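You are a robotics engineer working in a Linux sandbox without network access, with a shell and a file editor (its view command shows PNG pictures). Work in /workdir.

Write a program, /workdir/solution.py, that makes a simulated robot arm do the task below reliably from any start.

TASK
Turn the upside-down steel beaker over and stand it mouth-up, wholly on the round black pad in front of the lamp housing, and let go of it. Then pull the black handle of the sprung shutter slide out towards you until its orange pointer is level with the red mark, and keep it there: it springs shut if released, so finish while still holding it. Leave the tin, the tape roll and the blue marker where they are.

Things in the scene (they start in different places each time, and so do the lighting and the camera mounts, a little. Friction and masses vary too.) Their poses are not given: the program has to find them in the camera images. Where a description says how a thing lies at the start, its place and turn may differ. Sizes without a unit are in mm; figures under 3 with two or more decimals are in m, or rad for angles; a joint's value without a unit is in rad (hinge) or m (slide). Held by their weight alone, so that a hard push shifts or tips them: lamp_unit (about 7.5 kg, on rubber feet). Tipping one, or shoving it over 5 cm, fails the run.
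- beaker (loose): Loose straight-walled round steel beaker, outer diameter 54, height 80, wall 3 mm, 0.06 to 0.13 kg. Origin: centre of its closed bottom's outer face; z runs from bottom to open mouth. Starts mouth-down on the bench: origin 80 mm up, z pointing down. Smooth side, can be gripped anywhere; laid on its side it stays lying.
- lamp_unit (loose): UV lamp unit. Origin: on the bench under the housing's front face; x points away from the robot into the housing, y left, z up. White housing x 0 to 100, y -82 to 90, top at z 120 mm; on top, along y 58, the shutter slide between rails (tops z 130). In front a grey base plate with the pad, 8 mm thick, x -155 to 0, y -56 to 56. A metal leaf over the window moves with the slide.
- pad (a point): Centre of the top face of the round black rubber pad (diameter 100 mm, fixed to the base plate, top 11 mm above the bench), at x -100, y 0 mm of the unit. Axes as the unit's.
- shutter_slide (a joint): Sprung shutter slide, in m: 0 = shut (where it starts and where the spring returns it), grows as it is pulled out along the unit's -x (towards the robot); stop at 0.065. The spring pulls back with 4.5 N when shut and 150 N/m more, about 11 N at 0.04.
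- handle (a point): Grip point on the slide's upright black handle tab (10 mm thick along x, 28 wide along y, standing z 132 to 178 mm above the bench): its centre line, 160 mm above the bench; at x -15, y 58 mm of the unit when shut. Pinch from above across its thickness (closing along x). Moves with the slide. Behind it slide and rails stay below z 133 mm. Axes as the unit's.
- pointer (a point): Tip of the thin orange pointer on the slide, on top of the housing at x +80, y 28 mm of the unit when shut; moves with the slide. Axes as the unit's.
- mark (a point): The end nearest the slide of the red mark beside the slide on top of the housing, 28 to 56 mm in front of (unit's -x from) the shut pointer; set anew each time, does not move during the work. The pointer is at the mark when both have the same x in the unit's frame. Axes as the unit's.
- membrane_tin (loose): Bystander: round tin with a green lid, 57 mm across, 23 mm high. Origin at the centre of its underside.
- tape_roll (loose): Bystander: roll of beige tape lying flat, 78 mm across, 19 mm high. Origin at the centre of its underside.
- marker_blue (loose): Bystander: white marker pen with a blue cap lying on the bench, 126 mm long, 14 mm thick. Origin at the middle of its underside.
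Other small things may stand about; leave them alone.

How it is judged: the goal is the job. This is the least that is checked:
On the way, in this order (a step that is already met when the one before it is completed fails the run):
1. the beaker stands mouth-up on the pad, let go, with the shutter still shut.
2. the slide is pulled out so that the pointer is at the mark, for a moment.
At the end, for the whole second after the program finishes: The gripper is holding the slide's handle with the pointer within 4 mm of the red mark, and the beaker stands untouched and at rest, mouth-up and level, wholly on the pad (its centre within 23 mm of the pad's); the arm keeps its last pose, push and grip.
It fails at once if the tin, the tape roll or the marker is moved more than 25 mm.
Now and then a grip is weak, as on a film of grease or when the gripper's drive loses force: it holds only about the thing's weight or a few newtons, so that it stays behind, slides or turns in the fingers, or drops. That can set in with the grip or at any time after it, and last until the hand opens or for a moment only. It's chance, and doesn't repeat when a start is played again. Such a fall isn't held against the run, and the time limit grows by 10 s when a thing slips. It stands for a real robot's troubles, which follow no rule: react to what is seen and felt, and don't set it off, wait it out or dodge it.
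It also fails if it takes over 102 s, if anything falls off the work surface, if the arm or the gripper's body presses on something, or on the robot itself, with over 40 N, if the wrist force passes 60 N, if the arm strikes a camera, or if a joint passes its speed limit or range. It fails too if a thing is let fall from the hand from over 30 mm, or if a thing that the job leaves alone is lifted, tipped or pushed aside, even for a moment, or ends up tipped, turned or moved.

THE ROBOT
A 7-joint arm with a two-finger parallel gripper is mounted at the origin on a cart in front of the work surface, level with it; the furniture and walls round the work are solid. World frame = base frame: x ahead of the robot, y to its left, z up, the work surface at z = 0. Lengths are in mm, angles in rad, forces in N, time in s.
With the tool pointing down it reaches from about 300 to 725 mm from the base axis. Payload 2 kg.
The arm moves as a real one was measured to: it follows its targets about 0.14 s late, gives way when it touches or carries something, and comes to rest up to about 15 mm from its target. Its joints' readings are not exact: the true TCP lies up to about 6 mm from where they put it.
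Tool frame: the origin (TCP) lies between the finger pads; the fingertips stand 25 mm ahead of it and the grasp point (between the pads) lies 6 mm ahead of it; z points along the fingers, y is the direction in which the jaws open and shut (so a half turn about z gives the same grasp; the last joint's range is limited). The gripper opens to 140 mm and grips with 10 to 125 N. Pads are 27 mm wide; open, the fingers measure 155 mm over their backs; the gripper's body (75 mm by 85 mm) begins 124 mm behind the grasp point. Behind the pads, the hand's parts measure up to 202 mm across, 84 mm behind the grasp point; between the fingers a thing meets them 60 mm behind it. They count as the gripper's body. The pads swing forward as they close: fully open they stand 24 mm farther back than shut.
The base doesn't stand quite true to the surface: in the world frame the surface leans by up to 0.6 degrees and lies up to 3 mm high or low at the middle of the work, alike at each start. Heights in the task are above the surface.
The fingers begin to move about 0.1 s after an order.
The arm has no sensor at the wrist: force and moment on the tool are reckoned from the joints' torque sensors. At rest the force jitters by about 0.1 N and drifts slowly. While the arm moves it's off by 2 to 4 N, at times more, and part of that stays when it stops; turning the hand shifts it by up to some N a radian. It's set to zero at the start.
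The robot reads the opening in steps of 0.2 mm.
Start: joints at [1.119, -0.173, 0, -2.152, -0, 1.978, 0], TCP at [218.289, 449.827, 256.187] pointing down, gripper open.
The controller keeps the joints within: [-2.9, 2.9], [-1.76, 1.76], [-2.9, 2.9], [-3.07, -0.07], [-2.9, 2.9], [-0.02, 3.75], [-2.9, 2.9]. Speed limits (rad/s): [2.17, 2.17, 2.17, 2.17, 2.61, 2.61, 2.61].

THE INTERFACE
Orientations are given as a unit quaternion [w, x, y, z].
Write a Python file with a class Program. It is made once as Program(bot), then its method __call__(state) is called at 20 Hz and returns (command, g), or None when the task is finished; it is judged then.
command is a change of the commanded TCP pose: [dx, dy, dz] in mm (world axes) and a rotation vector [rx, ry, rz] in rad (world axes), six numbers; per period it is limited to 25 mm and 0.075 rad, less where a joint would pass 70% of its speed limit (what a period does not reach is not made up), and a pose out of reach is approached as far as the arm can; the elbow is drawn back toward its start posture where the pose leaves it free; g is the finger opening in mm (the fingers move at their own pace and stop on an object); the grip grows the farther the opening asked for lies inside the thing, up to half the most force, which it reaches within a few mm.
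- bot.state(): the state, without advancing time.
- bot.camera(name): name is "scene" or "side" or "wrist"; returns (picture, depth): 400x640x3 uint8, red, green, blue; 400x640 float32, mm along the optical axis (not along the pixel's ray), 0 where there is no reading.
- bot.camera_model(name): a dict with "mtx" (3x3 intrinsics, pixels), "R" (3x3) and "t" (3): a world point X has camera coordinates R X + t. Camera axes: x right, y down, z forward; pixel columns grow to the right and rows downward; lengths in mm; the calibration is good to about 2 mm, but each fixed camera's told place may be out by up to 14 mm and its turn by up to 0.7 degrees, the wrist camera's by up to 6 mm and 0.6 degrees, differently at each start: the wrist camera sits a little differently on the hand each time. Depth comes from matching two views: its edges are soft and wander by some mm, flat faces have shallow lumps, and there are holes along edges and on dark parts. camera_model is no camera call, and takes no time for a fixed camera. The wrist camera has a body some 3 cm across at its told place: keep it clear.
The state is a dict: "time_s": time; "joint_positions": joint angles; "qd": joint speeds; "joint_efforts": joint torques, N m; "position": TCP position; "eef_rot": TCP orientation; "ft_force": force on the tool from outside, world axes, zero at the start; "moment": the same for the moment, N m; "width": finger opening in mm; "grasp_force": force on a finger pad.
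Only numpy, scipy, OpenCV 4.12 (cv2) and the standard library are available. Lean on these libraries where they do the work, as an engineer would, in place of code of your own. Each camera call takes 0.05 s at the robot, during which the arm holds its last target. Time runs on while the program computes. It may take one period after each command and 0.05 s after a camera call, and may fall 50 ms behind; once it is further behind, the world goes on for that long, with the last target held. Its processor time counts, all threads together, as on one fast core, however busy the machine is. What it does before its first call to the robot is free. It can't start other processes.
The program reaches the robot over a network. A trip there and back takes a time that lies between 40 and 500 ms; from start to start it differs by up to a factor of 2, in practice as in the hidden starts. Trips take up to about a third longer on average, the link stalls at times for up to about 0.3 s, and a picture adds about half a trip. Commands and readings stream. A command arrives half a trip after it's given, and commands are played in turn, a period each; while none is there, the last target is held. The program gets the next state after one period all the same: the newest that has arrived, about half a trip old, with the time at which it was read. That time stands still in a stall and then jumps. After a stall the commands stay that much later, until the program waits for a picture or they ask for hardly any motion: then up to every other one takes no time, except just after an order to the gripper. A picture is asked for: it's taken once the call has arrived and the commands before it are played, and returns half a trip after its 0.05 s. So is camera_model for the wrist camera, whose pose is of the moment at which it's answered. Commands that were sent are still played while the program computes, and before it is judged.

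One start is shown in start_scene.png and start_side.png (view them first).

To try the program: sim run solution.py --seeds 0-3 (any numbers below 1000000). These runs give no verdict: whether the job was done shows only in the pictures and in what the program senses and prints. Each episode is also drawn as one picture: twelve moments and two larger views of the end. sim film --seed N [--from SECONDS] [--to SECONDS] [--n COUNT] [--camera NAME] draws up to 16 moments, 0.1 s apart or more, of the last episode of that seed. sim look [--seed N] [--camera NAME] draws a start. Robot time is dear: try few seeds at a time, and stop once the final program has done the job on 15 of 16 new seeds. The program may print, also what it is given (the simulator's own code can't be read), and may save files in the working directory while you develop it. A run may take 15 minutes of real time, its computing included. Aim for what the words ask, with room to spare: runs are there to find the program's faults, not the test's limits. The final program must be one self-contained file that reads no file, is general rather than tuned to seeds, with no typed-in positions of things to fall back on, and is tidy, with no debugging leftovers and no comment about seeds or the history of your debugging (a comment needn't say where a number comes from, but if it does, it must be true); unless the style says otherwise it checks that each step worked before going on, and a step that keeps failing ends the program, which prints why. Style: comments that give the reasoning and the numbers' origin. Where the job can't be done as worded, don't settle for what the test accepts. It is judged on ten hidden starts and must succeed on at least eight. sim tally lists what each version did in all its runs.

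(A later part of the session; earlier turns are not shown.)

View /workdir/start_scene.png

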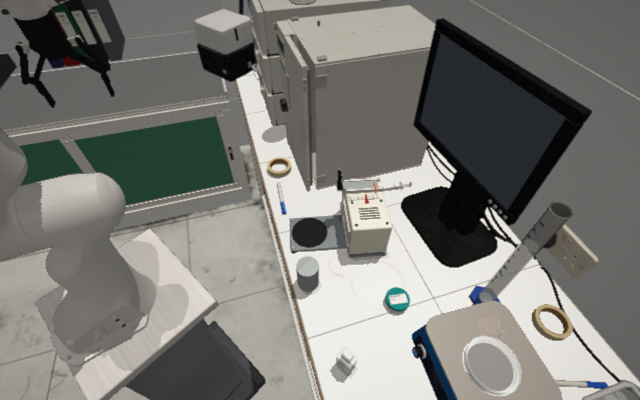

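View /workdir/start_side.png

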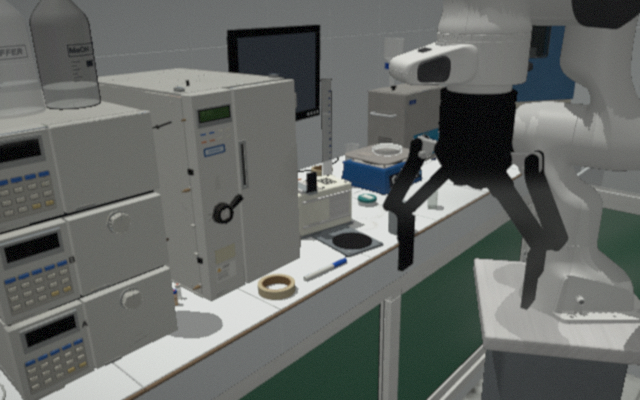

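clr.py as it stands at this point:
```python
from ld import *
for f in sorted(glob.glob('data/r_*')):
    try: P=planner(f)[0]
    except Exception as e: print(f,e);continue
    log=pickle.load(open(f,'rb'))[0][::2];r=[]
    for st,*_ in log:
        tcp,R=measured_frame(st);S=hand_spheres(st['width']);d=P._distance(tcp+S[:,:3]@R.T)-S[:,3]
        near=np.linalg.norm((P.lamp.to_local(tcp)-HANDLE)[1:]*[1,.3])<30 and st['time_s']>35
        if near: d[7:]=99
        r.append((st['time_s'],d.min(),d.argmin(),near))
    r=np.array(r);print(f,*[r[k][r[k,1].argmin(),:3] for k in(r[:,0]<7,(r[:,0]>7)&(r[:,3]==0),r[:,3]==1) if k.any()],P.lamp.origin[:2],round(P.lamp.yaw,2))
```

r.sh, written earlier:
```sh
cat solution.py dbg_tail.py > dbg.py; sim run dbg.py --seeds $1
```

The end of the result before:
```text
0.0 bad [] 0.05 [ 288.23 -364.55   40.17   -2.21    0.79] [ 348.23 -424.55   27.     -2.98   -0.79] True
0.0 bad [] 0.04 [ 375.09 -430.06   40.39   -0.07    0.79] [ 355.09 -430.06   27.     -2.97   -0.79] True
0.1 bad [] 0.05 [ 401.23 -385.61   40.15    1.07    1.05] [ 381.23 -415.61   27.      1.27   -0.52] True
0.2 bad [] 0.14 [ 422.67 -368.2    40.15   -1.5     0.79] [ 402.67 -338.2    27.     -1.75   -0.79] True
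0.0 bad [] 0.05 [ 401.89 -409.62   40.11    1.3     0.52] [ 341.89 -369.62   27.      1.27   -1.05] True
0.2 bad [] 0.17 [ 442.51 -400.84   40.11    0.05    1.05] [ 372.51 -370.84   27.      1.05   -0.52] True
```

```bash
cd /workdir; mv data/[rm]_* old; sh r.sh 9 | grep -v release; (cat solution.py dbg_tail.py; cat <<'E'
_Q=Program
class Program(_Q):
    n=0
    def carry_out(s,t):
        s.n+=1
        if s.n==2: t=t._replace(pick=t.pick*[1,1,1,1,-.3])
        yield from _Q.carry_out(s,t)
E
) > fault_turn.py; sim run fault_turn.py --seeds 11 | grep -v settled; python3 clr.py
```

```text
seed 9: ran (56.9 s, 0.61 s of it while the program computed)
  peaks (forces smoothed over 0.04 s; joint_speed as a share of its limit): {'wrist_N': 11.37, 'joint_speed': 0.62}
  printed:
    data/r_1799219335494220.pkl
      6.5 s  see True [ 422.67 -368.2    40.15] [ 0.01  0.   -1.  ] bench 0.9
      9.6 s  see True [ 421.46 -371.11   39.97] [-0.01 -0.   -1.  ] bench 1.3
      9.6 s  [ 421.46 -371.11   39.97   -1.5     0.79] -> [ 402.67 -338.2    27.     -1.75   -0.79] -1.57 clr (array([40., 40.]), array([0.48, 0.86]))
     12.4 s  settled 1.8 [ 0.27  0.3   0.11  0.   -0.    0.  ]
       held (array([ 0.41,  0.04, 11.79]), array([-0.71,  0.  ,  0.7 ]), -0.4) 51.004 62.5
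       held (array([ 0.67, -0.01, 11.89]), array([-0.71, -0.  ,  0.71]), 0.1) 51.004 62.5
     20.0 s  settled 1.0 [-0.78  2.31 -0.16  0.01  0.    0.01]
     23.9 s  see True [ 395.12 -337.46   26.44] [ 0.18  0.98 -0.  ] bench 3.7
     27.5 s  see True [ 393.75 -336.85   26.32] [ 0.18  0.98 -0.01] bench 1.4
     27.5 s  [ 393.75 -336.85   26.32   -1.75    0.79] -> [ 486.88 -204.52   51.     -2.23   -0.79] 3.14 clr (array([40.  , 25.46]), array([0.41, 0.82]))
     29.6 s  settled 1.1 [ 0.82 -0.6  -1.89 -0.    0.    0.  ]
       held (array([-0.84,  0.02, 13.38]), array([-0.72, -0.01, -0.7 ]), 0.8) 51.824000000000005 63.2
       held (array([-0.46, -0.  , 13.51]), array([-0.72, -0.  , -0.69]), 1.2) 51.824000000000005 63.2
     36.7 s  settled 1.0 [-0.47  0.53 -0.65  0.   -0.    0.  ]
     40.3 s  see True [ 489.52 -201.07   50.69] [-0.    0.01  1.  ] bench 1.8
     40.3 s  the beaker stands mouth-up, 4.3 mm from the pad's centre
       gap 44.66 t 46.5 [-0.32 -1.61 -0.95] 45.92 0.0
     46.5 s  the mark is 44.7 mm from the pointer
     48.4 s  settled 0.9 [-1.45  1.49  1.32 -0.   -0.    0.  ]
       gap 19.73 t 51.3 [ 7.04 -3.46 -1.73] 7.872000000000001 60.8
       gap 3.92 t 52.8 [ 9.92 -4.68 -2.07] 7.872000000000001 61.0
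       gap 1.10 t 53.8 [10.69 -4.62 -3.05] 7.872000000000001 61.2
       gap 0.32 t 54.9 [10.74 -4.52 -2.85] 7.872000000000001 61.2
       gap 0.31 t 55.6 [10.68 -4.71 -2.92] 7.872000000000001 61.2
     55.6 s  holding the pointer +0.3 mm from the mark
     55.6 s  done
    max q3 0.44 margin 0.42
seed 9 drawn, picture: /workdir/pics/film_27_9.png
1 run
seed 11: ran (76.89 s, 0.97 s of it while the program computed)
  peaks (forces smoothed over 0.04 s; joint_speed as a share of its limit): {'wrist_N': 13.18, 'joint_speed': 0.62}
  printed:
    data/r_1799219435427073.pkl
      7.1 s  see True [ 442.51 -400.84   40.11] [-0. -0. -1.] bench 2.2
     10.5 s  see True [ 444.69 -402.94   39.82] [ 0.    0.01 -1.  ] bench 3.5
     10.5 s  [ 444.69 -402.94   39.82    0.05    1.05] -> [ 372.51 -370.84   27.      1.05   -0.52] -1.57 clr (array([32.03, 28.82]), array([0.23, 0.76]))
       held (array([-2.28, -0.26, 13.87]), array([-0.87, -0.  ,  0.5 ]), -0.3) 50.512 62.0
       held (array([-1.97, -0.15, 13.94]), array([-0.86,  0.  ,  0.5 ]), 0.2) 50.512 62.1
     23.7 s  see True [ 377.99 -374.7    26.27] [-0.5  -0.87 -0.01] bench 2.2
     26.4 s  see True [ 379.72 -375.94   26.26] [-0.49 -0.87 -0.01] bench 3.1
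     26.4 s  [ 379.72 -375.94   26.26    1.06   -0.16] -> [ 446.15 -161.63   51.      1.75   -1.05] 3.14 clr (array([31.14, 24.53]), array([0.76, 0.55]))
       held (array([ 0.72,  0.08, 13.72]), array([-0.99, -0.  ,  0.17]), 39.5) 51.332 62.9
       held (array([ 0.78,  0.13, 13.65]), array([-0.98, -0.01,  0.18]), 40.1) 51.332 63.0
     36.3 s  the beaker turned 40 degrees in the fingers
       held (array([ 0.35,  0.26, 13.81]), array([-0.99, -0.  ,  0.16]), -0.7) 51.332 62.9
     45.3 s  see True [ 404.16 -349.86   26.26] [-0.18 -0.98 -0.01] bench 1.6
     47.6 s  see True [ 405.36 -350.59   26.28] [-0.18 -0.98 -0.02] bench 3.2
     47.6 s  [ 405.36 -350.59   26.28    1.39    0.52] -> [ 446.15 -161.63   51.      1.75   -1.05] 3.14 clr (array([40.  , 24.53]), array([0.36, 0.55]))
       held (array([-1.91,  0.17, 10.29]), array([-0.87,  0.  , -0.5 ]), 0.1) 51.66 63.1
       held (array([-1.15,  0.22, 10.56]), array([-0.87, -0.  , -0.49]), 0.6) 51.66 63.1
     61.4 s  see True [ 447.82 -161.68   50.38] [-0.  0.  1.] bench 2.1
     61.4 s  the beaker stands mouth-up, 1.7 mm from the pad's centre
       gap 54.43 t 66.0 [-0.85 -1.81  1.39] 45.92 0.0
     66.0 s  the mark is 54.4 mm from the pointer
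       gap 24.43 t 71.2 [ 7.13 -6.43  1.09] 7.872000000000001 60.8
       gap 5.65 t 72.7 [ 9.32 -8.24 -0.71] 7.872000000000001 61.1
       gap 1.96 t 73.8 [11.11 -8.6  -1.28] 7.872000000000001 61.4
       gap 0.44 t 74.9 [10.01 -9.38 -1.71] 7.872000000000001 61.6
       gap 0.43 t 75.5 [10.   -9.74 -1.3 ] 7.872000000000001 61.6
     75.5 s  holding the pointer +0.4 mm from the mark
     75.5 s  done
    max q3 0.72 margin 0.24
seed 11 drawn, picture: /workdir/pics/film_28_11.png
1 run
data/r_1799219335494220.pkl [ 2.87 46.   22.  ] [39.33 21.48 13.  ] [47.75 30.96  5.  ] [ 576.6  -248.69] -0.46
data/r_1799219435427073.pkl [ 3.56 54.26 19.  ] [60.76  8.63 22.  ] [64.7  38.26  0.  ] [ 519.49 -229.61] -0.75
```

```bash
cd /workdir; awk 'length>104{print FILENAME": "FNR": "length}' solution.py; wc -l solution.py; sed -n '/^class Program/,$p' solution.py
```

```bash
cd /workdir; sed -n '/^def beaker_guesses/,/^class Program/p' solution.py
```

```text
solution.py: 149: 107
solution.py: 167: 106
solution.py: 629: 111
solution.py: 742: 108
solution.py: 756: 108
solution.py: 762: 107
solution.py: 865: 110
solution.py: 960: 106
solution.py: 1032: 106
solution.py: 1034: 106
solution.py: 1040: 108
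1197 solution.py
class Program:
    """The job is one generator that yields a command per period; its steps are sub-generators."""

    def __init__(self, bot):
        self.bot = bot
        self.state = bot.state()
        self.pose = measured_pose(self.state)    # where the hand is meant to be, above the bench
        self.sent = measured_frame(self.state)   # sum of the commands given so far
        self.trim = np.zeros(6)                  # added to the pose to overcome joint friction
        self.bench_z = 0.0
        self.opening = BEAKER_OPENING
        self.mount = self.lamp = self.planner = self.beaker = None
        self.script = self.job()

    def __call__(self, state):
        self.state = state
        try:
            return next(self.script), self.opening
        except StopIteration:
            self.say("done")
        except StepFailed as failure:
            self.say(f"giving up: {failure}")
        return None

    def say(self, text):
        print(f"{self.state['time_s']:5.1f} s  {text}")

    def job(self):
        yield from self.attempt(self.calibrate_wrist_camera, 2)
        scene, cloud = yield from self.attempt(self.survey_from_afar, 3)
        yield from self.swing_over_lamp()
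        rough = self.lamp
        view = yield from self.attempt(self.measure_lamp, 3)
        # The pad, seen by both, ties the less exact scene camera to the wrist camera.
        shift = self.lamp.to_world(PAD) - rough.to_world(PAD)
        self.beaker = Beaker(self.beaker.centre + shift, self.beaker.mouth)
        yield from self.map_bench(scene, cloud + shift, view)
        yield from self.attempt(self.stand_beaker_on_pad, 5)
        yield from self.attempt(self.hold_slide_at_mark, 4)

    def attempt(self, step, tries):
        for left in reversed(range(tries)):
            try:
                return (yield from step())
            except StepFailed as failure:
                if not left:
                    raise
                self.say(f"trying again: {failure}")

    # ---- moving

    def command(self):
        """The change that brings the commanded TCP to the present pose plus trim."""
        tcp, rot = tool_frame(raised(self.pose, self.bench_z))
        tcp, rot = tcp + self.trim[:3], Rotation.from_rotvec(self.trim[3:]).as_matrix() @ rot
        change = np.r_[tcp - self.sent[0], Rotation.from_matrix(rot @ self.sent[1].T).as_rotvec()]
        change /= max(1, np.linalg.norm(change[:3]) / 24, np.linalg.norm(change[3:]) / 0.072)
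        self.sent = (self.sent[0] + change[:3],
                     Rotation.from_rotvec(change[3:]).as_matrix() @ self.sent[1])
        return change

    def pose_error(self):
        tcp, rot = tool_frame(raised(self.pose, self.bench_z))
        at, turned = measured_frame(self.state)
        return np.r_[tcp - at, Rotation.from_matrix(rot @ turned.T).as_rotvec()]

    def wait(self, seconds, until=lambda: False):
        """Hold still; timed by the readings' clock, so that a stalled link does not count."""
        end = self.state["time_s"] + seconds
        while self.state["time_s"] < end and not until():
            yield self.command()

    def come_to_rest(self):
        yield from self.wait(0.3)
        last = self.state
        for _ in range(12):
            yield from self.wait(0.09)
            if np.linalg.norm(self.state["position"] - last["position"]) < 0.8:
                break
            last = self.state

    def move(self, waypoints, speed=SPEED, stop=lambda: False):
        """Follow the waypoints; returns False if `stop` or a knock cut the move short."""
        path = trajectory(np.vstack([self.pose, waypoints]), self.state["joint_positions"], speed)
        force = self.state["ft_force"]
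        for index, pose in enumerate(path):
            # Moving and turning alone shift the force reading by up to about 10 N.
            if np.linalg.norm(self.state["ft_force"] - force) > 25:
                for self.pose in path[max(0, index - 12):index][::-1]:
                    yield self.command()
                raise StepFailed("the hand ran into something")
            if stop():
                return False
            self.pose = pose
            yield self.command()
        return True

    def route_to(self, goal, **load):
        return self.planner.route(self.pose, goal, self.state["joint_positions"], self.state["width"], **load)

    def go(self, goal, speed=SPEED, stop=lambda: False, **load):
        way = self.route_to(goal, **load)
        if way is None:
            raise StepFailed("there is no clear way for the arm")
        self.trim[:] = 0
        return (yield from self.move(way, speed, stop))

    def settle(self, tolerance=2.0):
        """Trim away what friction leaves of a move; step by step, as the readings come late."""
        yield from self.come_to_rest()
        for _ in range(2):
            error = self.pose_error()
            if np.abs(error[:3]).max() < tolerance and np.abs(error[3:]).max() < 0.02:
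                return
            self.trim += error
            yield from self.come_to_rest()
        if np.linalg.norm(self.pose_error()[:3]) > 9:
            raise StepFailed("the arm does not reach its target")

    def open_hand(self, opening):
        self.opening = opening
        yield from self.wait(2.0, lambda: abs(self.state["width"] - opening) < 3)

    def grip(self, width):
        """Close gently on a thing of the given width; if the grip feels weak, take it afresh."""
        for _ in range(3):
            for self.opening in np.arange(width + 22, max(0, width - SQUEEZE) - 1, -2.0):
                yield self.command()
            yield from self.wait(1.2, self.firm)
            yield from self.wait(0.15)
            if not self.holds(width):
                raise StepFailed(f"the fingers closed to {self.state['width']:.0f} mm, not {width:.0f}")
            if self.firm():
                return
            self.say("the grip is weak")
            yield from self.open_hand(width + 36)
        raise StepFailed("the grip stays weak")

    def holds(self, width):
        return abs(self.state["width"] - (width - 1)) < 4     # the pads give by up to 2.5 mm

    def firm(self):
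        return self.state["grasp_force"] > 30                 # a sound grip reads about 62 N

    # ---- looking

    def calibrate_wrist_camera(self):
        yield from self.open_hand(BEAKER_OPENING)
        model = self.bot.camera_model("wrist")
        picture, depth = self.bot.camera("wrist")
        state = self.bot.state()
        tcp, tool = measured_frame(state)
        rot, told = tool.T @ model["R"].T, tool.T @ (-model["R"].T @ model["t"] - tcp)
        place = wrist_camera_place(picture, depth, model["mtx"], rot, told, state["width"])
        self.mount = model["mtx"], rot, place

    def scene_view(self):
        model = self.bot.camera_model("scene")
        return View(*self.bot.camera("scene"), model["mtx"], model["R"].T, -model["R"].T @ model["t"])

    def look(self):
        """A wrist view at rest.  Heights are counted from the bench as this view finds it."""
        yield from self.come_to_rest()
        picture, depth = self.bot.camera("wrist")
        self.state = self.bot.state()            # arrives with the picture, so it is as old
        tcp, tool = measured_frame(self.state)
        mtx, rot, place = self.mount
        view = View(picture, depth, mtx, tool @ rot, tcp + tool @ place, self.state)
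        self.pose = raised(self.pose, self.bench_z - view.bench_z)
        self.bench_z = view.bench_z
        if np.linalg.norm(self.pose_error()[:3]) > 22 and not self.holds(TAB):
            # More than friction explains: the controller dropped some motion, so count from here.
            self.sent, self.trim = (tcp, tool), np.zeros(6)
            self.pose = raised(measured_pose(self.state), -self.bench_z)
        return view

    def survey_from_afar(self):
        """Find lamp and beaker with the scene camera; returns its view and the points to avoid."""
        yield self.command()
        scene = self.scene_view()
        self.lamp = find_lamp(scene)
        found = find_beaker(scene, self.lamp)
        self.beaker = found and orient_beaker(scene, found)
        if not self.beaker:
            raise StepFailed("the scene camera does not see the beaker")
        cloud = scene.cloud()
        robot = np.linalg.norm(cloud[:, :2], axis=1) < 300
        robot |= np.linalg.norm(cloud[:, :2] - 0.8 * self.pose[:2], axis=1) < 280
        noise = (cloud[:, 2] > 4) & (cloud[:, 2] < 12)       # lumps of the bench, at this range
        return scene, cloud[~(robot | noise)]

    def overlook(self):
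        """Pose from which the fingers hide neither pad nor pointer."""
        return np.r_[self.lamp.to_world(np.array([-60, 20, SURVEY_HEIGHT])), self.lamp.yaw + np.pi / 2, 0]

    def swing_over_lamp(self):
        """Go round close to the base, as the instruments on the bench stand higher than the hand."""
        way = np.linspace(self.pose, self.overlook(), 7)
        azimuths = np.linspace(*np.arctan2(way[[0, -1], 1], way[[0, -1], 0]), 7)[1:-1]
        way[1:-1, :2] = 400 * np.c_[np.cos(azimuths), np.sin(azimuths)]
        yield from self.move(way[1:], 400)

    def measure_lamp(self):
        view = yield from self.look()
        self.lamp = refine_lamp(view, self.lamp)
        return view

    def over(self, point):
        """Pose that shows a point from high above, the picture's long side along the bench."""
        return np.r_[(point + 40 * heading(self.lamp.yaw))[:2], SURVEY_HEIGHT, self.lamp.yaw, 0]

    def map_bench(self, scene, cloud, lamp_view):
        """Look at the beaker's surroundings too, and set up the planner from all three views."""
        yield from self.move([self.over(self.beaker.centre)])
        view = yield from self.look()
        if not self.see_beaker(view):
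            raise StepFailed("the wrist camera does not see the beaker")
        # The scene camera supplies the tall things, and what is hidden from the wrist camera.
        for close_up in (lamp_view, view):
            cloud = cloud[~(close_up.depth_beyond(cloud) > -5) | (cloud[:, 2] > HOUSING_TOP[2] + 30)]
        points = np.vstack([cloud, lamp_view.cloud(2), view.cloud(2)])
        self.planner = Planner(points, [scene, lamp_view, view], self.lamp, self.beaker)

    def see_beaker(self, view):
        """Update the beaker's place from a view; False if it is not found near the old one."""
        found = find_beaker(view, self.lamp, self.beaker)
        if found is None:
            return False
        oriented = orient_beaker(view, found)
        if oriented is None and abs(found.mouth @ self.beaker.mouth) < 0.8:
            return False
        self.beaker = oriented or facing(found, self.beaker.mouth)
        return True

    def see_held_beaker(self, angle):
        held = self.holds(2 * RADIUS) and find_held_beaker((yield from self.look()), angle)
        if not held:
            raise StepFailed("the beaker slipped from the hand")
        return held

    def search_for_beaker(self):
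        """Find a lost beaker: from just above where the hand is, then from higher up."""
        yield from self.move([at_height(self.pose, max(self.pose[2], PAD[2] + HALF_HEIGHT + HOVER))])
        yield from self.come_to_rest()
        yield from self.open_hand(BEAKER_OPENING)
        for viewpoint in (None, self.over(self.pose[:3]), self.overlook()):
            if viewpoint is not None:
                yield from self.go(viewpoint)
            view = yield from self.look()
            found = find_beaker(view, self.lamp)
            if found:
                break
        else:
            view = self.scene_view()
            found = find_beaker(view, self.lamp)
            if not found:
                raise StepFailed("the beaker is nowhere to be seen")
        self.beaker = orient_beaker(view, found) or (yield from self.look_for_mouth(found))

    def look_for_mouth(self, beaker):
        """Tell the beaker's ends apart with the scene camera, or else from above one of them."""
        view = self.scene_view()
        seen = find_beaker(view, self.lamp, beaker)
        seen = seen and orient_beaker(view, seen)
        if not seen:
            # The camera, 81 mm off the tool's axis, goes far enough out to see a lying end at 25 degrees.
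            reach = 190 * is_lying(beaker)
            poses = np.array([np.r_[(beaker.centre + side * reach * beaker.mouth + 81 * heading(yaw))[:2],
                                    height, yaw, 0]
                              for side in (-1, 1) for height in (135, 200)
                              for yaw in self.lamp.yaw + np.arange(-2, 2.1, 0.25)])
            # The beaker should lie to the camera's side, not behind the fingers.
            ahead = np.einsum("ij,ij->i", beaker.centre - poses[:, :3], tool_frame(poses)[1][:, :, 0])
            price = self.planner.cost(poses) + ((ahead + 81) / 40) ** 2 + np.abs(poses[:, 3] - self.pose[3])
            yield from self.go(poses[np.argmin(price)], loose=beaker)
            view = yield from self.look()
            seen = find_beaker(view, self.lamp, beaker)
            seen = seen and orient_beaker(view, seen)
        if not seen:
            raise StepFailed("cannot tell which end of the beaker is open")
        return facing(beaker, seen.mouth)

    # ---- the beaker

    def stand_beaker_on_pad(self):
        for _ in range(5):
            if self.beaker is None:
                yield from self.search_for_beaker()
            off_centre = np.linalg.norm((self.beaker.centre - self.lamp.to_world(PAD))[:2])
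            if self.beaker.mouth[2] > 0.97 and off_centre < PAD_TOLERANCE:
                self.say(f"the beaker stands mouth-up, {off_centre:.1f} mm from the pad's centre")
                return
            try:
                transfer = yield from self.hover_over_beaker()
                yield from self.carry_out(transfer)
            except StepFailed:
                self.beaker = None
                yield from self.come_to_rest()
                if self.state["width"] > self.opening + 4:       # it is still between the fingers
                    yield from self.set_down(RADIUS)
                raise
        raise StepFailed("the beaker does not stay as it is put down")

    def hover_over_beaker(self):
        """Choose a transfer and check its grip from just above, in the same arm posture."""
        for _ in range(3):
            for transfer in self.planner.transfers(self.beaker, self.pose[3]):
                way = self.route_to(raised(transfer.pick, HOVER), loose=self.beaker)
                if way is not None and self.planner.can_carry(transfer):
                    break
            else:
                raise StepFailed("there is no room to grip the beaker")
            self.trim[:] = 0
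            yield from self.move(way)
            planned = self.beaker
            if not self.see_beaker((yield from self.look())):
                raise StepFailed("the beaker is not where it was")
            if (np.linalg.norm(self.beaker.centre - planned.centre) < 12
                    and self.beaker.mouth @ planned.mouth > 0.985):
                pick = np.r_[self.beaker.centre, transfer.pick[3:]]
                if is_lying(planned):
                    pick[3] += np.cross(planned.mouth, self.beaker.mouth)[2]
                return transfer._replace(pick=pick)
        raise StepFailed("the beaker keeps moving")

    def carry_out(self, transfer):
        """Grip, turn and set down the beaker, and see how it then lies."""
        pick, place, attitude = transfer
        angle = attitude - place[4]              # of the mouth from the tool's z, towards its x

        def lost():
            return not self.holds(2 * RADIUS)

        yield from self.move([pick], 130)
        yield from self.settle()
        yield from self.grip(2 * RADIUS)
        yield from self.move([at_height(pick, CARRY_HEIGHT)], 150, lost)
        held = yield from self.see_held_beaker(angle)
        if np.linalg.norm(held.centre - HOLD * Z) > 12 or not self.firm():
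            raise StepFailed("the grip gave way as it lifted the beaker")
        for _ in range(3):
            yield from self.go(at_height(place, CARRY_HEIGHT), 200, lost, carrying=True)
            held = yield from self.see_held_beaker(angle)
            slip = wrap(np.arctan2(held.mouth[0], held.mouth[2]) - angle)
            angle += slip
            # Aim the beaker as it is held now, not as it was meant to be held.
            goal = np.r_[place[:4], wrap(attitude - angle)]
            goal[:3] -= tool_frame(goal)[1] @ (held.centre - HOLD * Z)
            if abs(goal[4] - place[4]) < 0.1 or (abs(goal[4] - place[4]) < 0.35
                                                 and np.isfinite(self.planner.cost(goal[None])[0])):
                break
            self.say(f"the beaker turned {np.degrees(slip):.0f} degrees in the fingers")
            place, attitude = self.planner.refuge(self.pose, angle)
        else:
            raise StepFailed("the beaker keeps turning in the fingers")
        yield from self.move([raised(goal, 12)], 100)
        yield from self.settle(2.5)
        yield from self.set_down(goal[2])
        yield from self.move([raised(goal, HOVER)], 180)
        self.beaker = Beaker(place[:3], np.sin(attitude) * heading(place[3]) - np.cos(attitude) * Z)
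        if not self.see_beaker((yield from self.look())):
            raise StepFailed("the beaker is not where it was put")

    def set_down(self, height):
        """Sink until the beaker is felt to land, expected at the given height, and let go."""
        forces = []

        def landed():
            forces.append(self.state["ft_force"][2])
            gone = self.state["width"] < self.opening + 4
            return gone or forces[-1] - np.median(forces[:8]) > 5     # motion alone gives 2 to 4 N

        # Aiming 10 mm too low presses with only some 5 N: the arm was measured at 0.5 N/mm.
        if (yield from self.move([at_height(self.pose, height - 10)], 25, landed)):
            yield from self.wait(0.3, landed)
        if self.state["width"] < self.opening + 4:
            raise StepFailed("the beaker slipped from the hand as it was set down")
        # Take the pressure off, or the hand would sink as soon as it lets go.
        self.pose = raised(self.pose, max(0, -self.pose_error()[2] - 2))
        # Ease the pads off, so that they do not flick the beaker.
        for self.opening in 2 * RADIUS + np.arange(-8, 10, 2.0):
            yield self.command()
        yield from self.open_hand(BEAKER_OPENING)

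    # ---- the slide

    def hold_slide_at_mark(self):
        # Jaws across the tab, camera over the housing, where it sees both pointer and mark.
        shut = np.r_[self.lamp.to_world(HANDLE), self.lamp.yaw + np.pi / 2, 0]
        shut[4] = self.planner.handle_lean(shut)
        above = 60                               # puts the fingertips 25 mm over the tab
        yield from self.go(raised(shut, above), loose=self.beaker)
        yield from self.open_hand(HANDLE_OPENING)
        view = yield from self.look()
        self.lamp = self.lamp.anchored(HANDLE, find_handle(view, self.lamp))
        shut[:3] = self.lamp.to_world(HANDLE)
        gap = pointer_gap(view, self.lamp)
        self.say(f"the mark is {gap:.1f} mm from the pointer")
        try:
            yield from self.move([shut], 120)
            yield from self.settle()
            yield from self.grip(TAB)
            yield from self.pull_to_mark(gap)
        except StepFailed:
            if self.state["width"] > 4:
                # The tab is still between the fingers: lead it back, so that it does not slam shut.
                yield from self.move([np.r_[shut[:2], self.pose[2:]]], 80)
                yield from self.come_to_rest()
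                yield from self.open_hand(HANDLE_OPENING)
            yield from self.move([raised(self.pose, above)], 150)
            raise

    def pull_to_mark(self, gap):
        """Pull, look and correct until two looks in a row find the pointer at the mark."""
        outward = np.r_[-heading(self.lamp.yaw), 0, 0]
        pulled = confirmed = 0
        for _ in range(14):
            if abs(gap) > MARK_TOLERANCE:
                # The arm gives way to the spring, so each pull falls short and none overshoots.
                pulled, confirmed = pulled + gap, 0
                if pulled > 65 + 40:             # the slide's stop, and more than the arm gives
                    raise StepFailed("the slide does not follow the hand")
                yield from self.move([self.pose + gap * outward], 45)
            gap = pointer_gap((yield from self.look()), self.lamp)
            if not (self.holds(TAB) and self.firm()):
                raise StepFailed("the grip on the handle gave way")
            confirmed += abs(gap) <= MARK_TOLERANCE
            if confirmed == 2:
                self.say(f"holding the pointer {gap:+.1f} mm from the mark")
                return
        raise StepFailed("the pointer does not settle at the mark")
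```

```text
def beaker_guesses(points):
    """Patches of the size and height of the beaker's top, whether on the bench or on the pad."""
    # Standing, it reaches 80 to 91 mm; lying, 54 to 65.
    for standing, low, high in ((True, 68, 105), (False, 38, 80)):
        for blob in blobs(points[(points[:, 2] > low) & (points[:, 2] < high)], 5, 25):
            top = np.percentile(blob[:, 2], 90)
            crest = np.ascontiguousarray(blob[blob[:, 2] > top - 8, :2])
            middle, sides, angle = cv2.minAreaRect(crest)
            if standing and 75 < top < 96 and min(sides) > 35 and max(sides) < 75:
                yield Beaker(np.r_[middle, top - HALF_HEIGHT], Z)
            elif 48 < top < 70 and min(sides) < 62 and 55 < max(sides) < 105:
                angle += 90 * (sides[1] > sides[0])
                yield Beaker(np.r_[middle, top - RADIUS], heading(np.radians(angle)))


def find_beaker(view, lamp, expected=None):
    """The free beaker (its ends not yet told apart), near where it is expected if it is; or None."""
    # Soft edges are kept for the guesses: seen from above, the thin rim is nothing else.
    band = (view.depth > 0) & ~view.hand & (view.points[..., 2] > 27) & (view.points[..., 2] < 105)
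    points, sharp = view.points[band], view.valid[band]
    keep = (np.abs(lamp.to_local(points) - HOUSING_TOP)[:, :2] > [66, 92]).any(1)
    if expected is not None:
        keep &= np.linalg.norm((points - expected.centre)[:, :2], axis=1) < 130
    points, surface = within_reach(points[keep]), within_reach(points[keep & sharp])
    best, best_evidence = None, 0.86
    for guess in [*beaker_guesses(points), *beaker_guesses(surface), *filter(None, [expected])]:
        own = surface[outside_beaker(surface, guess) < 9]
        if len(own) >= 40:
            beaker = fit_beaker(view, own, guess, is_lying(guess))
            own = surface[outside_beaker(surface, beaker) < 9]
            evidence = beaker_evidence(view, own, beaker)
            if evidence > best_evidence and beaker.mouth @ guess.mouth > 0.9:
                best, best_evidence = beaker, evidence + 0.02     # later guesses must be clearly better
    return best


def find_held_beaker(view, angle):
    """The beaker between the pads, in the tool frame; `angle` is where its mouth should point."""
    tcp, tool = measured_frame(view.state)
    tcp = tcp - view.bench_z * Z
    points = view.cloud()
    points = points[points[:, 2] > PAD[2] + 4]
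    local = (points - tcp) @ tool - HOLD * Z
    points = points[(np.abs(local[:, 1]) < RADIUS) & (np.linalg.norm(local, axis=1) < 70)]
    if len(points) > 200:
        expected = tool @ [np.sin(angle), 0, np.cos(angle)]
        middle = points.mean(0)              # of the near side; the axis lies behind it
        middle = middle + 18 * (middle - view.eye) / np.linalg.norm(middle - view.eye)
        for turn in (0, 0.8, -0.8, 1.57):    # it can only have turned about the jaw axis
            mouth = Rotation.from_rotvec(turn * tool[:, 1]).apply(expected)
            beaker = fit_beaker(view, points, Beaker(middle, mouth))
            if beaker_evidence(view, points, beaker) > 0.8:
                beaker = orient_beaker(view, beaker) or facing(beaker, expected)
                return Beaker((beaker.centre - tcp) @ tool, beaker.mouth @ tool)
    return None


# ---------------------------------------------------------------------------- planning

def shortfall(value, wanted, scale):
    """A price that is zero down to the wanted value, and one at `scale` below it."""
    return (np.maximum(0, wanted - value) / scale) ** 2


class Planner:
    """Chooses grips and routes that keep the arm off what the cameras saw on the bench."""

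    CELL = 6.0               # of the height map
    FENCE = 850.0            # farther from the base than this, the views miss tall things
    STEP = np.pi / 12        # spacing of the yaws and pitches tried; a quarter turn is six steps

    def __init__(self, points, views, lamp, beaker):
        self.lamp = lamp
        points = points[np.hypot(points[:, 0], points[:, 1]) < 1000]
        # The bench is the largest level patch.
        bench = max(blobs(points[np.abs(points[:, 2]) < 4][::2], 12), key=len)
        self.outline = cv2.convexHull(bench[:, :2].astype(np.float32))
        cells = ((points[:, :2] + 1000) // self.CELL).astype(int)
        heights = np.zeros((int(2000 / self.CELL) + 1,) * 2)
        keep = (points[:, 2] > 6) & (np.linalg.norm(points[:, :2] - beaker.centre[:2], axis=1) > 44)
        np.maximum.at(heights, tuple(cells[keep].T), points[keep, 2])
        # Ground outside every picture is taken to carry things as tall as the lamp's housing.
        ground = lattice(*[np.arange(len(heights)) * self.CELL - 1000] * 2, [0])
        unseen = ~np.any([view.shows(ground) for view in views], 0).reshape(heights.shape)
        heights[unseen] = np.maximum(heights[unseen], HOUSING_TOP[2])
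        # Things are taken as solid down to the bench, as many of their sides are out of sight.
        lowest = ndimage.minimum_filter(heights, 3)
        solid = [np.c_[np.argwhere(heights > 0), heights[heights > 0]]]
        for level in np.arange(20, heights.max(), 25):
            wall = np.argwhere((heights > level) & (lowest < level - 10))
            solid.append(np.c_[wall, np.full(len(wall), level)])
        solid = (np.vstack(solid) + [0.5, 0.5, 0]) * [self.CELL, self.CELL, 1] - [1000, 1000, 0]
        tab = lamp.to_world(HANDLE + lattice([-5, 5], [-14, 0, 14], [-28, -12, 3, 18]))
        self.obstacles = cKDTree(np.vstack([solid, tab]))      # the black tab has holes in depth
        self.stations = self._survey_stations(beaker)

    def _distance(self, points):
        """Distance to the nearest obstacle, counted only as far as it matters."""
        return np.minimum(self.obstacles.query(points, eps=0.05, distance_upper_bound=125)[0], 125)

    def assess(self, poses, joints, opening):
        """Clearance from obstacles and margin to the joint limits in each pose."""
        margin = np.nan_to_num(np.minimum(joints - JOINT_LOW, JOINT_HIGH - joints).min(1), nan=-1)
        frames = joint_frames(joints)
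        spheres = hand_spheres(opening)
        reached = margin > 0
        elbow, wrist = frames[:, 3, None, :3, 3], frames[:, 5, None, :3, 3]
        forearm = wrist + (elbow - wrist) * np.array([0, 0.25, 0.5])[:, None]
        centres = np.concatenate([sphere_centres(poses, spheres), forearm], 1)
        centres, radii = centres[reached], np.r_[spheres[:, 3], 85, 80, 70]
        # The pads are meant to come near the bench; for the other parts it is an obstacle too.
        above_bench = np.where(radii > 6, centres[..., 2], np.inf)
        inside_fence = self.FENCE - np.hypot(centres[..., 0], centres[..., 1])
        room = np.min([self._distance(centres), above_bench, inside_fence], 0)
        clearance = np.zeros(len(poses))
        clearance[reached] = (room - radii).min(1)
        return clearance, margin

    def cost(self, poses):
        """Price of gripping or letting go in each pose: zero if roomy, infinite if unsafe."""
        joints = solve_joints(poses)
        clearance, margin = self.assess(poses, joints, BEAKER_OPENING)
        # With the upper arm near upright (joint 2 near zero) the elbow swings about.
        price = shortfall(clearance, 35, 10) + shortfall(margin, 0.4, 0.15) + shortfall(joints[:, 1], 0.3, 0.2)
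        return np.where((clearance > 5) & (margin > 0.08), price, np.inf)

    def _yaws(self, centre):
        return np.arctan2(centre[1], centre[0]) + self.STEP * np.arange(-10, 11)

    def _pitches(self):
        return self.STEP * np.array([-4, -3, -2, 0, 2, 3, 4])

    def _travel(self, starts, start_attitudes, ends, end_attitudes):
        """Price of carrying the beaker from each start to each end; infinite if grips differ."""
        mismatch = wrap((start_attitudes - starts[:, 4])[:, None] - (end_attitudes - ends[:, 4]))
        price = (1.2 * np.abs(starts[:, 3, None] - ends[:, 3])
                 + np.hypot(starts[:, 0, None] - ends[:, 0], starts[:, 1, None] - ends[:, 1]) / 200)
        return np.where(np.abs(mismatch) < self.STEP / 2, price, np.inf)

    def _free_spots(self, beaker):
        """A few places near the beaker with room to lay it down, away from the bench's edge."""
        spots = lattice(*[np.arange(-150, 151, 10)] * 2, [0]) + beaker.centre * [1, 1, 0]
        edge = np.array([cv2.pointPolygonTest(self.outline, tuple(s[:2]), True) for s in spots])
        room = self._distance(spots + 10 * Z)
        price = shortfall(room, 90, 20) + shortfall(edge, 140, 35)
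        price += np.linalg.norm(spots - beaker.centre, axis=1) / 400
        price[(room < 52) | (edge < 60)] = np.inf
        for _ in range(4):
            best = np.argmin(price)
            if np.isfinite(price[best]):
                yield spots[best], price[best]
                price[np.linalg.norm(spots - spots[best], axis=1) < 35] = np.inf

    def _survey_stations(self, beaker):
        """Ways to set the beaker down: poses, attitudes, and the price of finishing from there."""
        def poses_at(centre):
            poses = lattice(*centre[:, None], self._yaws(centre), self._pitches())
            return poses, self.cost(poses)

        regrip = 12.0        # an extra transfer is dearer than all but the tightest poses
        on_pad, pad_price = poses_at(self.lamp.to_world(PAD) + HALF_HEIGHT * Z)
        groups = [(on_pad, UP, pad_price)]
        for spot, spot_price in self._free_spots(beaker):
            poses, price = poses_at(spot + RADIUS * Z)
            for attitude in (SIDE, -SIDE):
                onward = price + (self._travel(poses, attitude, on_pad, UP) + pad_price).min(1)
                count = len(self._pitches())
                onward = onward.reshape(-1, count).min(1).repeat(count)    # best pitch at each yaw
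                groups.append((poses, attitude,
                               price + spot_price + regrip + np.minimum(onward, 3 * regrip)))
            standing = raised(poses, HALF_HEIGHT - RADIUS)
            groups.append((standing, UP, price + spot_price + regrip + pad_price.min() + 2))
            groups.append((standing, DOWN, price + spot_price + 4 * regrip))
        poses = np.vstack([g[0] for g in groups])
        attitudes = np.hstack([np.full(len(g[0]), g[1]) for g in groups])
        price = np.hstack([g[2] for g in groups])
        usable = np.isfinite(price)
        return poses[usable], attitudes[usable], price[usable]

    def transfers(self, beaker, yaw_now):
        """The best few ways to bring the beaker one step nearer to standing on the pad."""
        yaws = self._yaws(beaker.centre)
        if is_lying(beaker):
            mouth_yaw = np.arctan2(beaker.mouth[1], beaker.mouth[0])
            yaws = yaws.mean() + wrap(mouth_yaw - yaws.mean() + np.array([0, np.pi]))
            attitudes = np.repeat([SIDE, -SIDE], len(self._pitches()))
        else:
            attitudes = UP if beaker.mouth[2] > 0 else DOWN
        picks = lattice(*beaker.centre[:, None], yaws, self._pitches())
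        places, place_attitudes, onward = self.stations
        total = self._travel(picks, attitudes, places, place_attitudes) + onward
        total += (self.cost(picks) + 0.5 * np.abs(picks[:, 3] - yaw_now))[:, None]
        for pick in np.argsort(total.min(1))[:6]:
            place = np.argmin(total[pick])
            if np.isfinite(total[pick, place]):
                yield Transfer(picks[pick], places[place], place_attitudes[place])

    def refuge(self, pose, angle):
        """Best place and attitude for a beaker that has turned to `angle` in the fingers."""
        places, attitudes, onward = self.stations
        mismatch = np.abs(wrap(attitudes - places[:, 4] - angle))
        best = np.argmin(onward + np.abs(places[:, 3] - pose[3]) + 10 * (mismatch / self.STEP) ** 4)
        return places[best], attitudes[best]

    def _ways(self, start, goal):
        """Candidate waypoints up, across and down to the goal, the low and short ones first."""
        ends = np.array([start, goal])
        outward = np.r_[-heading(self.lamp.yaw), 0, 0]       # away from housing and instruments
        for rise in (0, 30, 70, 120, 180):
            over = ends.copy()
            over[:, 2] = np.maximum(ends[:, 2], ends[:, 2].min() + rise)
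            upright = over * [1, 1, 1, 1, 0]
            for middle in (over, over.mean(0) + 30 * outward, upright, upright + 70 * outward):
                yield np.vstack([start, over[0], middle, over[1], goal])

    def route(self, start, goal, joints, opening, loose=None, carrying=False):
        """The first way to the goal with room to spare, else the roomiest that will do, else None.

        `loose` is a beaker to keep off.
        """
        def spare(room, wanted):
            """Room beyond what is wanted, or beyond what the ends themselves have."""
            return room.min() - min(wanted, room[0] - 3, room[-1] - 3)

        spheres = hand_spheres(opening)
        best, best_slack = None, -8.0
        for way in self._ways(start, goal):
            poses, postures, _ = rehearse(way, joints, SPEED)
            # Towards a quarter turn of joint 3 the controller no longer gets the elbow back.
            if np.abs(postures[:, 2]).max() > max(0.85, abs(joints[2]) + 0.05):
                continue
            clearance, margin = self.assess(poses, postures, opening)
            slack = spare(clearance, 25)         # under way the hand strays by up to about 15 mm
            if carrying:
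                slack = min(slack, spare(self._distance(poses[:, :3]) - RIM_REACH, 8))
            if loose is not None:
                room = np.linalg.norm(sphere_centres(poses, spheres) - loose.centre, axis=2) - spheres[:, 3]
                slack = min(slack, spare(room.min(1) - RIM_REACH, 18))
            if margin.min() > 0.04 and clearance.min() > 2 and slack > best_slack:
                best, best_slack = way[1:], slack
                if slack > 0:
                    break
        return best

    def handle_lean(self, shut):
        """Least pitch that keeps the wrist well off the lamp's neighbours over the slide's stroke."""
        stroke = shut - np.outer([0, 30, 60], np.r_[heading(self.lamp.yaw), 0, 0])
        spheres = hand_spheres(HANDLE_OPENING)
        spheres = spheres[spheres[:, 2] < -90]       # leaves out the fingers, which hold the tab
        leans = np.linspace(0, 0.4, 5)
        room = [(self._distance(sphere_centres(stroke + [0, 0, 0, 0, lean], spheres)) - spheres[:, 3]).min()
                for lean in leans]
        return leans[np.argmax(np.minimum(room, 30))]

    def can_carry(self, transfer):
        start, goal = at_height(transfer.pick, CARRY_HEIGHT), at_height(transfer.place, CARRY_HEIGHT)
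        return self.route(start, goal, solve_joints(start[None])[0], 2 * RADIUS, carrying=True) is not None


# ---------------------------------------------------------------------------- the job

class Program:
```

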